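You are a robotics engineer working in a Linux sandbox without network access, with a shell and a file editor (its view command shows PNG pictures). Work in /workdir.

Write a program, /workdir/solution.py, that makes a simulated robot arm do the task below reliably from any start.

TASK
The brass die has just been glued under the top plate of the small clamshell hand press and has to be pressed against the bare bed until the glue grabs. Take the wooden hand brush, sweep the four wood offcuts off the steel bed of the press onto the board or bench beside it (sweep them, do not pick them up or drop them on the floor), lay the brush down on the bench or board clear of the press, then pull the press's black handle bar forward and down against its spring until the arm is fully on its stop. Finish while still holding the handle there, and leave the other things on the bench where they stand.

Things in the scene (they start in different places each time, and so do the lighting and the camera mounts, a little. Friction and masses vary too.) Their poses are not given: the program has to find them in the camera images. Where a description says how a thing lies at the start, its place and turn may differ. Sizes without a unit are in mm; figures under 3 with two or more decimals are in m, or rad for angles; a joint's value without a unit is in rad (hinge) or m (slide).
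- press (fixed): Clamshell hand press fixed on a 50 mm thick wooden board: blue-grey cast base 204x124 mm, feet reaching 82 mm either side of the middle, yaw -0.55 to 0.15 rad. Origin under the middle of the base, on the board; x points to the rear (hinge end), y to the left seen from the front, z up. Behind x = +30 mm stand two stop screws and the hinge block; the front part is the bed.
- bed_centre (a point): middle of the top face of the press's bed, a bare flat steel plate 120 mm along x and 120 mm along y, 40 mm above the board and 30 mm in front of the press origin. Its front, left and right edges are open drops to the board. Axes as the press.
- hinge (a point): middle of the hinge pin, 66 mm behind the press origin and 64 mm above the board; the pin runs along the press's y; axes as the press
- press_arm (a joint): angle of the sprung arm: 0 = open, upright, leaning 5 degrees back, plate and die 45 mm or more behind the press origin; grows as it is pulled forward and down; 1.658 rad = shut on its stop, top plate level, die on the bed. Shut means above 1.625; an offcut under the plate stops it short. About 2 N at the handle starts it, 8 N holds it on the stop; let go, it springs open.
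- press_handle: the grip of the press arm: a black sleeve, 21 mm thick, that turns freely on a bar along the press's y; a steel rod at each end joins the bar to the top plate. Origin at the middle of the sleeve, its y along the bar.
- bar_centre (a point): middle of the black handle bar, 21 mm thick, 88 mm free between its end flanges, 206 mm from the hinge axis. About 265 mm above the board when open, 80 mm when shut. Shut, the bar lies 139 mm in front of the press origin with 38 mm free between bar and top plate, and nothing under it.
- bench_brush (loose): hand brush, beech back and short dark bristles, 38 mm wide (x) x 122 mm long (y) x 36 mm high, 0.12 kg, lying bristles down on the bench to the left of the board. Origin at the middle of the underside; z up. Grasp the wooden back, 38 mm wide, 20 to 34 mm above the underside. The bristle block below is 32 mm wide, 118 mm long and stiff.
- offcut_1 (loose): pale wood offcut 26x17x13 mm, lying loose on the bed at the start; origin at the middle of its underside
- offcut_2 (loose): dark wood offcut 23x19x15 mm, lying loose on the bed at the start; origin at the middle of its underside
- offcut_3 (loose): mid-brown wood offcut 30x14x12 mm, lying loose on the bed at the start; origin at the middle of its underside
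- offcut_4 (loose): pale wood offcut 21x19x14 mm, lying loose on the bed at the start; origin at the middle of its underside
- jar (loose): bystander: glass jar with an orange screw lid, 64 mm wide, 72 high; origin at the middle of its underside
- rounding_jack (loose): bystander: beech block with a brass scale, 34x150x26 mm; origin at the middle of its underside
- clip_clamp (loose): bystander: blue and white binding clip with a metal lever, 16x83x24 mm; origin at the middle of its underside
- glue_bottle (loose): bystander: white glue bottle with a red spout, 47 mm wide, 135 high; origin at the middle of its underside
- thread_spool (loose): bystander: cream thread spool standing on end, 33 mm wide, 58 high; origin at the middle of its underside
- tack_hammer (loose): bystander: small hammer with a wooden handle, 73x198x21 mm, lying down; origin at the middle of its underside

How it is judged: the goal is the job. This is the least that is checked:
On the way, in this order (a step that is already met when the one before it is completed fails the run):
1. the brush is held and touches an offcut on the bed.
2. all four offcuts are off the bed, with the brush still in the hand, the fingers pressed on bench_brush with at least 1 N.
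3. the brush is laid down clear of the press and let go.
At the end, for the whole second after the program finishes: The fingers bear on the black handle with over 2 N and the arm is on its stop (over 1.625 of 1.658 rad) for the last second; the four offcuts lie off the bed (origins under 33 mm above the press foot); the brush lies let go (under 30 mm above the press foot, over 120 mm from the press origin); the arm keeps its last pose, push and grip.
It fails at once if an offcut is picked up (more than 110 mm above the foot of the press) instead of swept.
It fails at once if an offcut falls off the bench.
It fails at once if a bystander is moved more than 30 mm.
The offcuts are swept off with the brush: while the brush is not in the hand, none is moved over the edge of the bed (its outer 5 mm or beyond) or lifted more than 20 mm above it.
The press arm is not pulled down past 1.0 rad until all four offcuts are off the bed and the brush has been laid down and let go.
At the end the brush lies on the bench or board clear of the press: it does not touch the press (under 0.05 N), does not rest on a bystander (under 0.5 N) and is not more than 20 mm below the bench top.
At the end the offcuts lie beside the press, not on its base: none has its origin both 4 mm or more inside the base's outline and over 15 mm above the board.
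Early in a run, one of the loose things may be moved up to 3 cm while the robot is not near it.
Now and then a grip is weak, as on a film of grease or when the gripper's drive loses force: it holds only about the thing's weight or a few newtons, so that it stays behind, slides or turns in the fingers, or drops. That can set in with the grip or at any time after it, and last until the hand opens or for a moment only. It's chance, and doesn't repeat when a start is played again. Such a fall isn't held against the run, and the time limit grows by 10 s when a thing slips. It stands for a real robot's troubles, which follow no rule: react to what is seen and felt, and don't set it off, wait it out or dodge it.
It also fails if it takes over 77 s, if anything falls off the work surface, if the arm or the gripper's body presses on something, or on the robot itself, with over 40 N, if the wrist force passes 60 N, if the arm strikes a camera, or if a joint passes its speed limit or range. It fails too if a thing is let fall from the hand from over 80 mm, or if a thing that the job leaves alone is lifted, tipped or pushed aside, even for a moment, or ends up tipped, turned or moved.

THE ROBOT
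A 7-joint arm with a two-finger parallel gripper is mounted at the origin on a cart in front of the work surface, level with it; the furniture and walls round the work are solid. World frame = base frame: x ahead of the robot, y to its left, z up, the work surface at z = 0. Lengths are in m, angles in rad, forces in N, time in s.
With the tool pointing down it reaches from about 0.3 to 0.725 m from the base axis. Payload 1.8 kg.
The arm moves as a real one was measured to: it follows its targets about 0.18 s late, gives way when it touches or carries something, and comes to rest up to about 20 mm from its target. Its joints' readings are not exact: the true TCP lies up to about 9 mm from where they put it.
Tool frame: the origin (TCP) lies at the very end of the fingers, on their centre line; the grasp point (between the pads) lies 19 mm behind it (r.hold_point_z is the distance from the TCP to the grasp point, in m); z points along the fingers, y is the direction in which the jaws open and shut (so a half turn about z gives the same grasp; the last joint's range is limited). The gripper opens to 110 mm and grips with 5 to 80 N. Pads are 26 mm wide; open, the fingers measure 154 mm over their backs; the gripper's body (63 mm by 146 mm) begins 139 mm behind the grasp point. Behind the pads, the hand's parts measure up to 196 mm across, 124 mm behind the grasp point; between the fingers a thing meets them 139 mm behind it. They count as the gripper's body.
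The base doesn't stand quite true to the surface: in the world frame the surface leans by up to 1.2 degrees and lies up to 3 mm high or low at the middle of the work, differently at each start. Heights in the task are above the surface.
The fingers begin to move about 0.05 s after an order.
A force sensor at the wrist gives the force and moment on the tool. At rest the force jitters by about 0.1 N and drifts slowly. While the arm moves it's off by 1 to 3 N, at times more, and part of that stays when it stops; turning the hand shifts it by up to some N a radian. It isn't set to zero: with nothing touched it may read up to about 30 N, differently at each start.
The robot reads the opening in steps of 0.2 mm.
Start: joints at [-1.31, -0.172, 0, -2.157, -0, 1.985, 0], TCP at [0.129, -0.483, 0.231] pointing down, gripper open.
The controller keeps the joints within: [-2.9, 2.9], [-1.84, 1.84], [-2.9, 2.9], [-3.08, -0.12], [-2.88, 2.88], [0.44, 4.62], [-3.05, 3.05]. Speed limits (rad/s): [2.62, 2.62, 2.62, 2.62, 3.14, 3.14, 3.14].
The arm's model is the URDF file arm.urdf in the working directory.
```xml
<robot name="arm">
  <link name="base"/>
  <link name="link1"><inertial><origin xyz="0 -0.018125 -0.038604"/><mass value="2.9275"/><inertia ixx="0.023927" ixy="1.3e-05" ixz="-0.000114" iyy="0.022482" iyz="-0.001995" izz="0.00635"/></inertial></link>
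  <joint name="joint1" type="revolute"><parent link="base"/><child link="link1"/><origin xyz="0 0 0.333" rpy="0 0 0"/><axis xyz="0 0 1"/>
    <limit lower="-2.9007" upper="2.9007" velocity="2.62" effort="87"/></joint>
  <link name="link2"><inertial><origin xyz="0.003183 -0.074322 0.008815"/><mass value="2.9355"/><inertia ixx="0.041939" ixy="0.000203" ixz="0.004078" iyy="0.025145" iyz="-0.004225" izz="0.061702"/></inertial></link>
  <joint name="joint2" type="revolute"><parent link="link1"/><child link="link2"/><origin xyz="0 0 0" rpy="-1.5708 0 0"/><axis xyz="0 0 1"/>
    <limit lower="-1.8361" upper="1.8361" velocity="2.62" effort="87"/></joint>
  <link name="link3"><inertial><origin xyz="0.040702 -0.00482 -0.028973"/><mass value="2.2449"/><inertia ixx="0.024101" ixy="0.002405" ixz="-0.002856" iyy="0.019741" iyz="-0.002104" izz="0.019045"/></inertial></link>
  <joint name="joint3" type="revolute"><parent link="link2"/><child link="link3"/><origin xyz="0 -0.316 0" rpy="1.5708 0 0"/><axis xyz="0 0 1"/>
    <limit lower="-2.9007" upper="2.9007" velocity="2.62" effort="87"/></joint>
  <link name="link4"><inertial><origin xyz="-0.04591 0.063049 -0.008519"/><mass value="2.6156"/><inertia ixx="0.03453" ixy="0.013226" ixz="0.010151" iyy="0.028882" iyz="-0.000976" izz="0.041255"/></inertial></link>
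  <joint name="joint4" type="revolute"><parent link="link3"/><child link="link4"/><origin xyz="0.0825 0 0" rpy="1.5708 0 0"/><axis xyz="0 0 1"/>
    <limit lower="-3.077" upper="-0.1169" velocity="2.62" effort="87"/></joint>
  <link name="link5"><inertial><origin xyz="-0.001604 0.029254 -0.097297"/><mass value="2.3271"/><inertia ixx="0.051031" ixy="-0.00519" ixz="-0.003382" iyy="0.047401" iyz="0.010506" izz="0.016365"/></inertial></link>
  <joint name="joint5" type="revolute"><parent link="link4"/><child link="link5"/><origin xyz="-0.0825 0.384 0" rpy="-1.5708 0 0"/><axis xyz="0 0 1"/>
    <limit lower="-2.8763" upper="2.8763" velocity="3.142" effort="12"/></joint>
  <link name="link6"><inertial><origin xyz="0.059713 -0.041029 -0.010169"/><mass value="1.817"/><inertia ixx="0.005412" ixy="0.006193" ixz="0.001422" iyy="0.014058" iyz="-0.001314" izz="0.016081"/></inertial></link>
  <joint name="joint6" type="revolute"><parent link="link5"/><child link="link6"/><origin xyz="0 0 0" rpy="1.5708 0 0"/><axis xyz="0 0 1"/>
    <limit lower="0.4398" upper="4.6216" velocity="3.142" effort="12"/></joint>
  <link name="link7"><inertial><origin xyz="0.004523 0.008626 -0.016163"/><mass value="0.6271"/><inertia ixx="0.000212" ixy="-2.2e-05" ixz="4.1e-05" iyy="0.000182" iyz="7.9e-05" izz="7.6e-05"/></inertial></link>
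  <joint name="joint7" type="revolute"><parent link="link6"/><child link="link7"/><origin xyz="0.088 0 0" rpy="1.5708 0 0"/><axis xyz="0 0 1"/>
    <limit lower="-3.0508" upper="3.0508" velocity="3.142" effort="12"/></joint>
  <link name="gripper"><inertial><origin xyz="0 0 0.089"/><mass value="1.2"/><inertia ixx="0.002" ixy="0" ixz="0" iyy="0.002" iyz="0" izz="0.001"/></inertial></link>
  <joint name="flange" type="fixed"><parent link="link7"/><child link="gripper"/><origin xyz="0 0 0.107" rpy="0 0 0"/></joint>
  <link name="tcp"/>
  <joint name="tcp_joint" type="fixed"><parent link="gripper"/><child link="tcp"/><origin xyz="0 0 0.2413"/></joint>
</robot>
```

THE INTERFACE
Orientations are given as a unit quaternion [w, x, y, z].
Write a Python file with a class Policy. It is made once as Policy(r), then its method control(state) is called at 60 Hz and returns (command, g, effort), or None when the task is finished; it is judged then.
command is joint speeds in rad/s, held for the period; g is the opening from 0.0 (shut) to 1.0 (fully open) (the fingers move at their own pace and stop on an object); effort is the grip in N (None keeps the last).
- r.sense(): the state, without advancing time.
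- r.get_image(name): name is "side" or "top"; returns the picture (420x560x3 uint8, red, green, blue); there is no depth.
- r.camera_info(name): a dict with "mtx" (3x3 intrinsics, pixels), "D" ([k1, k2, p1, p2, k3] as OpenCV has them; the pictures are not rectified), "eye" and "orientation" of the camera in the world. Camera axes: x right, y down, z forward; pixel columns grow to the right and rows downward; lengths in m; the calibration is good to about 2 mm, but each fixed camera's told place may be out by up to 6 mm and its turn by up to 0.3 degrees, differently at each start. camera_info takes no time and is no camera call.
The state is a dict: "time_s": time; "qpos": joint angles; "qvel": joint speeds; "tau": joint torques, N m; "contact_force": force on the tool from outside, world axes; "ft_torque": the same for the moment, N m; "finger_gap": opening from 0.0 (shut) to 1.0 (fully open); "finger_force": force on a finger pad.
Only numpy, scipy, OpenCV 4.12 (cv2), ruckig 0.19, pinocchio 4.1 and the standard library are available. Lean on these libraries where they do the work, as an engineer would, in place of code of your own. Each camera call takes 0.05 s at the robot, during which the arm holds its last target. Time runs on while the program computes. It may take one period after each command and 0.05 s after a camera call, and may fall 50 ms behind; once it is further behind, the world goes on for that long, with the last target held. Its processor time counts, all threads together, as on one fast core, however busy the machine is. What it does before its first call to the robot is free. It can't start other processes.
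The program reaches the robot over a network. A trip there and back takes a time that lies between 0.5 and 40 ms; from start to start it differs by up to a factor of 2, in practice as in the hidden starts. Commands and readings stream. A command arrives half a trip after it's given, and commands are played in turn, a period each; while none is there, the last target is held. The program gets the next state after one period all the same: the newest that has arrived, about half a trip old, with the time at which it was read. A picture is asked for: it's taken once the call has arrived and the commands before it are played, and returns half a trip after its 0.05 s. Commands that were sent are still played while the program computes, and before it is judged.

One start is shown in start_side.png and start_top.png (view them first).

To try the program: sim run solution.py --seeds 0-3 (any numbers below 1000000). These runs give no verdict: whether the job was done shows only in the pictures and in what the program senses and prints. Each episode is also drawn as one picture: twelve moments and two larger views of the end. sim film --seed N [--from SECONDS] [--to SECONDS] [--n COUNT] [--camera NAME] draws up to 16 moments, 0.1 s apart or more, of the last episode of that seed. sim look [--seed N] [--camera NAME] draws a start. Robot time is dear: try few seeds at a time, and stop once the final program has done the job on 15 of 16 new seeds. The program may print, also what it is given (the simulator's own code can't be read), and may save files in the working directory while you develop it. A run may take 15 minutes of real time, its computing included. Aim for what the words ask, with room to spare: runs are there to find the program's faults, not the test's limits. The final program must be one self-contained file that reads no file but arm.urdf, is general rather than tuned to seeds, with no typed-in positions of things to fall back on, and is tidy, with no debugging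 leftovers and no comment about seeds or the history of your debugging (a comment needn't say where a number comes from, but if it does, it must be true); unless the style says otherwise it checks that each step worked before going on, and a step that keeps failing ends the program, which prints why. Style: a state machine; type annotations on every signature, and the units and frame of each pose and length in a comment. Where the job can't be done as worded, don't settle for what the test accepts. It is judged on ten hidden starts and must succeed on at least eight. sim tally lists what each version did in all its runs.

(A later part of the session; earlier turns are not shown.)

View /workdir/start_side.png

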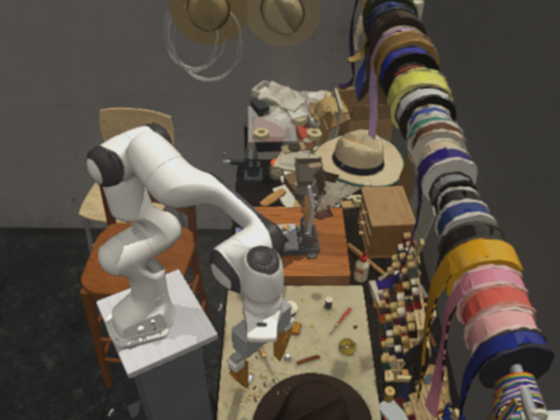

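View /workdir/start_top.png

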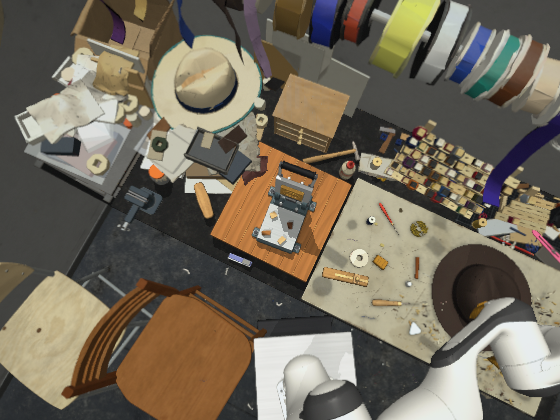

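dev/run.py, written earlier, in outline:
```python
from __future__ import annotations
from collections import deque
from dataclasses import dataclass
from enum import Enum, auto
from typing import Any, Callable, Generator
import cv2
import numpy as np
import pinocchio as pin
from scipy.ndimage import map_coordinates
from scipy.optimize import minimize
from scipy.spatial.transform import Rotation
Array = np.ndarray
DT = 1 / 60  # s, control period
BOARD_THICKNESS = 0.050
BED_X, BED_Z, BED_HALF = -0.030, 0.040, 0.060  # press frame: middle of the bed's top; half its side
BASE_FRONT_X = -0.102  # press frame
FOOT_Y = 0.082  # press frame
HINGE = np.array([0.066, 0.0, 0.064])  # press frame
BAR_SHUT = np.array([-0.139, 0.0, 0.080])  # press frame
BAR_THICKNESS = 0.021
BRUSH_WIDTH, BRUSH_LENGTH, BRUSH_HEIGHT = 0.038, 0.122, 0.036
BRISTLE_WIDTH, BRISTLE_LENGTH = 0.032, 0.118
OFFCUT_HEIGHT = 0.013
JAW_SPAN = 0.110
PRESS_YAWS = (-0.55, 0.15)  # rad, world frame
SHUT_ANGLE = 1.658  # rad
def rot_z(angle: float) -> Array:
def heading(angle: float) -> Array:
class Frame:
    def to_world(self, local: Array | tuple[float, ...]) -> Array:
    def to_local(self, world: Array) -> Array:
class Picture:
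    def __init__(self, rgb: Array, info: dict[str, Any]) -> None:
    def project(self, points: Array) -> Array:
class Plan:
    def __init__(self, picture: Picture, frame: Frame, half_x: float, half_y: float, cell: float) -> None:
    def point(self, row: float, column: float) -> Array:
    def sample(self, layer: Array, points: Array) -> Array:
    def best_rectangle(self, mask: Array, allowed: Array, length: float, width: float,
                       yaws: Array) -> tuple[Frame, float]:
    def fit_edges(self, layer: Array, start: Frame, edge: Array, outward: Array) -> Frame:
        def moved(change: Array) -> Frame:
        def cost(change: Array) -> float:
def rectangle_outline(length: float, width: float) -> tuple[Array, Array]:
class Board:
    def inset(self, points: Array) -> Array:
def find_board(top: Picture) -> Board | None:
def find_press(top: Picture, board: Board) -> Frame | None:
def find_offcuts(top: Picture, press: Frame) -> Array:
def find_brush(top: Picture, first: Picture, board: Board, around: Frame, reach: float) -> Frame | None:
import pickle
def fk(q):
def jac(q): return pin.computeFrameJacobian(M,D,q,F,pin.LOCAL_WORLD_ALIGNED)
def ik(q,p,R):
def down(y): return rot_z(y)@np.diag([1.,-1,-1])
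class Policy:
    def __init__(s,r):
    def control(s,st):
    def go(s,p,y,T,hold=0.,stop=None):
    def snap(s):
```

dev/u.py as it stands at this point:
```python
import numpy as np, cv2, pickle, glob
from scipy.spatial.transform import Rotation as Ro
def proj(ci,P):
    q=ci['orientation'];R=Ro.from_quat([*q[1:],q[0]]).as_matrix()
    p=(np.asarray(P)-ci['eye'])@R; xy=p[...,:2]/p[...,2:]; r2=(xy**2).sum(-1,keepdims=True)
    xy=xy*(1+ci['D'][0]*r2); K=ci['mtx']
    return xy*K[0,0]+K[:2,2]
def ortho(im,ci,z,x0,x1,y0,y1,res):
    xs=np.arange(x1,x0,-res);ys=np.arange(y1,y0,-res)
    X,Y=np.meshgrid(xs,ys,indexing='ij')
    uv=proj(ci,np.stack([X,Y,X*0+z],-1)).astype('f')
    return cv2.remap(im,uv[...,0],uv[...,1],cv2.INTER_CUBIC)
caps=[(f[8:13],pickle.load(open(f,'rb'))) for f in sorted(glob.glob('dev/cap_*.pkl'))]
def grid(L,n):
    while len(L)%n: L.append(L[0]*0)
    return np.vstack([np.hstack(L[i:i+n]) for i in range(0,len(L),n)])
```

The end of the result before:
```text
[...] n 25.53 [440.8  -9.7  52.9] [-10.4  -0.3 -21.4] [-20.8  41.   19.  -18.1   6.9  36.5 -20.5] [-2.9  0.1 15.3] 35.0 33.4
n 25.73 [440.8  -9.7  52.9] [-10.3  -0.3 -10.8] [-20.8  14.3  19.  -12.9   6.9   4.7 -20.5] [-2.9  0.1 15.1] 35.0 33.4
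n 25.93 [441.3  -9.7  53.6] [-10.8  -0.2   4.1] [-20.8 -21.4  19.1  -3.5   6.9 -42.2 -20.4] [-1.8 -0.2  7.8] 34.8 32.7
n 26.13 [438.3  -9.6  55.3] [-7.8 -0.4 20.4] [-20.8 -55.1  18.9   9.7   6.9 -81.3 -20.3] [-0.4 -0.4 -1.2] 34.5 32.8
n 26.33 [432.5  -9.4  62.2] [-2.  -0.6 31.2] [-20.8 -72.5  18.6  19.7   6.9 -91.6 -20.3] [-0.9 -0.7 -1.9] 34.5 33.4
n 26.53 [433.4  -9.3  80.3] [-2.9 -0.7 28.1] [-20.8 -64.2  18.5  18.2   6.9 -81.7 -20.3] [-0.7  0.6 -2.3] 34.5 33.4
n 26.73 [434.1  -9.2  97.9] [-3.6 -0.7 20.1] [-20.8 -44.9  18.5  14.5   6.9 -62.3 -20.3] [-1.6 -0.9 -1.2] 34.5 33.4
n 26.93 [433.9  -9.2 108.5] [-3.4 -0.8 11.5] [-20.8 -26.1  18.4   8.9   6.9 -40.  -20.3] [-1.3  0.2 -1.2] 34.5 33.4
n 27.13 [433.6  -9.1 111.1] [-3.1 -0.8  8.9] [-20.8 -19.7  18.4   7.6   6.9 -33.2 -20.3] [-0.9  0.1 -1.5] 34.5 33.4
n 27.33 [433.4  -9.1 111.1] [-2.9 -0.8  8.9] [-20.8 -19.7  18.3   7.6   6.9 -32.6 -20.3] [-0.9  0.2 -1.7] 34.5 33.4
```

```bash
cd /workdir; cat > dev/an2.py <<'E'
import sys;sys.path.insert(0,'dev')
from run import *
from u import grid
np.set_printoptions(precision=2,suppress=True,linewidth=220)
log,ims=pickle.load(open('dev/exp.pkl','rb'))
L=[]
for t,s,q in ims:
    L.append(cv2.resize(t[0][90:330,130:370,::-1],None,fx=2.1,fy=2.1,interpolation=cv2.INTER_CUBIC))
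    L.append(cv2.resize(s[0][130:290,200:360,::-1],(504,504),interpolation=cv2.INTER_CUBIC))
cv2.imwrite('dev/a.png',grid(L,4))
# identify: tau - g = Kq e + J'Kx J e - ...
A=[];b=[]
for i in range(3,len(log)):
    l=log[i];q=l['qpos'];e=log[i-2]['qc']-q;J=pin.computeFrameJacobian(M,D,q,M.getFrameId('gripper'),pin.LOCAL_WORLD_ALIGNED);v=l['qvel']
    g=pin.computeGeneralizedGravity(M,D,q)
    A.append(np.hstack([np.diag(e),np.diag(-v),np.c_[J[:3].T@J[:3]@e,J[3:].T@J[3:]@e,-J[:3].T@J[:3]@v,-J[3:].T@J[3:]@v]]));b.append(l['tau']-g)
A=np.array(A);b=np.array(b);x=np.linalg.lstsq(A.reshape(-1,18),b.ravel(),rcond=None)[0]
print(x,(A@x-b).std(0),b.std(0))
for i in range(0,len(log),40):
    l=log[i];print(l['tag'],l['tau']-pin.computeGeneralizedGravity(M,D,l['qpos']),l['qvel'],l['ft_torque']-log[0]['ft_torque'],np.degrees(pin.log3(fk(l['qpos']).rotation@fk(l['qc']).rotation.T)))
E
python3 dev/an2.py
```

View /workdir/dev/a.png

View /workdir/pics/film_19_0.png

```text
[ 33.68  33.98  41.32  16.46  31.53  22.92   7.64   6.27   8.59   6.99   4.4    4.56   2.99   1.24 334.06  15.01  49.89   3.35] [0.33 0.57 0.36 0.39 0.09 0.08 0.07] [0.95 2.67 0.91 1.62 0.41 0.59 0.29]
a [-0.07  0.11 -0.09  0.29  0.02  0.05  0.07] [-0. -0. -0. -0.  0.  0.  0.] [0. 0. 0.] [ 0.11  0.03 -0.01]
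a [ 1.17 -2.49  1.12  0.06  1.09 -0.31  0.38] [ 0.44 -0.39  0.23 -0.37  0.09 -0.    0.05] [-0.15  0.04  0.  ] [ 0.53  0.82 -6.5 ]
a [-1.02 -0.42 -1.17  0.58  0.9  -0.13  0.34] [ 0.58 -0.01  0.06  0.    0.01  0.    0.19] [ 0.03 -0.12 -0.05] [-0.71  0.45 -3.6 ]
a [ 0.77 -0.03 -0.91  1.62 -0.72  0.33  0.33] [ 0.15  0.01 -0.16  0.   -0.05 -0.    0.03] [-0.14  0.04 -0.06] [ 0.42 -0.08  0.33]
b [ 2.08 -1.66  1.65  0.07 -0.12 -0.28  0.38] [ 0.26  0.    0.    0.   -0.    0.    0.29] [-0.26  0.08 -0.06] [ 0.58 -0.07  0.71]
b [-0.08 -1.   -0.31  1.1   0.97 -0.32  0.32] [0.6  0.   0.24 0.   0.09 0.   0.84] [ 0.02 -0.03 -0.06] [-0.7  -0.15  1.69]
b [-0.66 -0.91 -2.44  1.36 -0.8   0.52  0.28] [ 0.31  0.12 -0.27  0.07 -0.1   0.    0.13] [ 0.07 -0.05 -0.06] [0.09 0.35 0.64]
c [ 0.47 -0.44 -1.    1.53 -0.66  0.51  0.32] [ 0.06  0.   -0.06  0.   -0.01 -0.    0.01] [-0.08 -0.05 -0.06] [0.34 0.64 0.32]
c [ 0.83  0.63  0.69  1.59 -0.68  0.77  0.33] [ 0.27  0.76  0.    0.52 -0.06  0.23  0.3 ] [-0.15  0.02 -0.04] [0.69 0.05 0.23]
c [-0.18 -2.23 -1.31  1.46 -0.7  -0.56  0.31] [ 0.18  0.65 -0.07  0.71 -0.    0.    0.1 ] [-0.02 -0.1  -0.06] [1.07 0.34 0.4 ]
c [ 0.68 -1.08 -0.65  1.38 -0.05 -0.7   0.24] [ 0.02  0.   -0.02  0.01  0.   -0.01  0.  ] [-0.09 -0.02 -0.05] [ 0.87 -0.28  0.32]
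d [ 0.56 -0.28 -0.76  0.53  0.18  0.1   0.22] [ 0.01  0.06 -0.01  0.    0.   -0.    0.  ] [-0.06 -0.04 -0.06] [ 0.36 -0.03  0.34]
d [ 0.54 -0.64 -0.75  0.02  0.23  0.77  0.21] [ 0.    0.06 -0.   -0.01  0.    0.07 -0.  ] [-0.03 -0.1  -0.05] [-0.27  0.81  0.34]
d [ 0.55 -0.61 -0.76  0.06  0.26  0.78  0.21] [ 0.    0.05 -0.   -0.02 -0.    0.07 -0.  ] [-0.02 -0.07 -0.06] [-0.27  0.82  0.33]
d [ 0.54  0.02 -0.75 -0.39  0.25  0.65  0.21] [ 0.    0.04 -0.    0.    0.    0.07 -0.  ] [-0.17  0.32 -0.03] [-0.24  0.81  0.32]
e [ 0.52  7.23 -0.83 -4.03  0.26  0.79  0.21] [-0. -0. -0. -0. -0. -0. -0.] [-0.63  1.08  0.01] [-0.16  0.7   0.32]
f [ 0.54  0.94 -0.78 -0.69  0.26  0.51  0.2 ] [-0.   -0.01 -0.   -0.   -0.    0.   -0.  ] [-0.59  0.92 -0.  ] [-0.12  0.64  0.32]
f [ 0.54 -2.84 -0.75  1.31  0.26  0.16  0.21] [ 0. -0.  0. -0. -0.  0.  0.] [-0.04 -0.04 -0.06] [0.07 0.34 0.32]
g [ 0.53 -2.77 -0.74  1.24  0.26  0.16  0.2 ] [ 0. -0. -0. -0.  0.  0. -0.] [-0.03 -0.06 -0.05] [0.07 0.33 0.32]
h [ 0.53 -2.77 -0.74  1.24  0.26  0.16  0.2 ] [-0.  0. -0. -0.  0.  0. -0.] [-0.03 -0.07 -0.05] [0.07 0.33 0.32]
h [ 0.55 -3.74 -0.71  1.78  0.28 -0.71  0.21] [-0.   -0.24 -0.    0.14 -0.   -0.37  0.  ] [-0.04 -0.03 -0.06] [ 0.35 -0.22  0.33]
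h [ 0.54 -2.24 -0.73  1.37  0.3  -0.56  0.21] [-0.   -0.    0.    0.   -0.   -0.01  0.  ] [-0.05 -0.01 -0.06] [ 0.39 -0.43  0.34]
i [-3.04 -5.46 -2.16  0.68  0.27  0.83 -0.37] [-0.13 -0.19 -0.06 -0.31  0.    0.   -0.21] [ 0.17 -0.03 -0.05] [-0.61  0.14 -1.18]
i [-0.18 -3.31 -0.15  0.7   0.69  0.85 -0.33] [-0.27 -0.28 -0.05 -0.41 -0.    0.12 -0.38] [-0.   -0.1  -0.04] [-1.38  0.86 -1.48]
i [-1.06 -3.29  0.8   0.52  0.48  0.83 -0.27] [-0.   -0.    0.02 -0.01  0.    0.01  0.  ] [ 0.02 -0.09 -0.06] [-1.13  1.04 -0.75]
j [-1.32 -3.47  0.59  0.39  0.33  0.8  -0.25] [-0.01 -0.    0.01 -0.    0.    0.   -0.  ] [ 0.01 -0.11 -0.06] [-0.95  1.08 -0.59]
j [-1.27 -3.5  -0.01  0.42  0.24  0.8  -0.33] [-0.08 -0.18 -0.   -0.23  0.    0.05 -0.09] [ 0.02 -0.13 -0.06] [-0.85  1.28 -0.77]
j [-1.08 -3.06 -1.03  0.51  0.02  0.82 -0.33] [-0.12 -0.22 -0.   -0.26  0.    0.04 -0.12] [-0.03 -0.11 -0.08] [-0.56  1.54 -0.74]
j [-0.93 -2.65 -0.83  0.58 -0.21  0.83 -0.33] [-0.09 -0.14  0.   -0.15 -0.    0.01 -0.09] [-0.07 -0.09 -0.07] [-0.2   1.64 -0.79]
j [-1.13 -2.65  0.56  0.46 -0.03  0.81 -0.33] [-0.   -0.    0.   -0.   -0.    0.01 -0.  ] [-0.05 -0.11 -0.07] [-0.07  1.5  -0.8 ]
k [-1.6  -2.61  0.01 -0.09  0.    0.73 -0.34] [-0.03 -0.01  0.   -0.05  0.    0.04 -0.03] [ 0.01 -0.13 -0.07] [-0.14  1.47 -0.75]
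k [-0.68 -2.64 -0.12  0.93 -0.15  0.88 -0.32] [-0.02 -0.04 -0.   -0.04 -0.    0.02 -0.02] [-0.09 -0.07 -0.06] [ 0.03  1.7  -0.82]
l [-1.1  -2.5   0.61  0.45  0.02  0.8  -0.33] [-0.01  0.   -0.    0.   -0.   -0.   -0.  ] [-0.05 -0.11 -0.08] [ 0.04  1.51 -0.76]
l [-1.12 -0.55  0.62  0.41  0.08  0.83 -0.33] [-0.    0.06  0.01 -0.05  0.    0.11  0.  ] [-0.04 -0.06 -0.05] [-0.01  0.94 -0.75]
l [-1.13 -0.67  0.63  0.33  0.1   0.82 -0.33] [-0.    0.08 -0.   -0.03 -0.    0.11  0.  ] [-0.05 -0.05 -0.07] [-0.07  0.94 -0.74]
l [-1.02  1.23  0.71 -0.96  0.1   0.78 -0.33] [-0.    0.05 -0.   -0.02  0.    0.1  -0.  ] [-0.18  0.3  -0.06] [-0.1   0.68 -0.77]
m [-1.09  6.05  0.66 -5.07  0.1  -0.24 -0.33] [ 0.    0.    0.    0.   -0.    0.02  0.  ] [-0.07  0.47 -0.04] [-0.13 -1.25 -0.75]
n [-1.09  5.54  0.66 -4.73  0.09 -0.29 -0.33] [ 0. -0. -0. -0.  0.  0.  0.] [-0.07  0.48 -0.05] [-0.13 -1.29 -0.75]
n [-1.1  -3.78  0.62  2.66  0.11 -0.47 -0.32] [ 0.   -0.11  0.    0.04 -0.   -0.22  0.  ] [-0.04  0.05 -0.06] [-0.11 -0.16 -0.72]
n [-1.07 -1.77  0.61  1.41  0.11 -0.65 -0.33] [ 0.   -0.07 -0.    0.02 -0.   -0.09  0.  ] [-0.05  0.01 -0.05] [-0.05 -0.29 -0.73]
```

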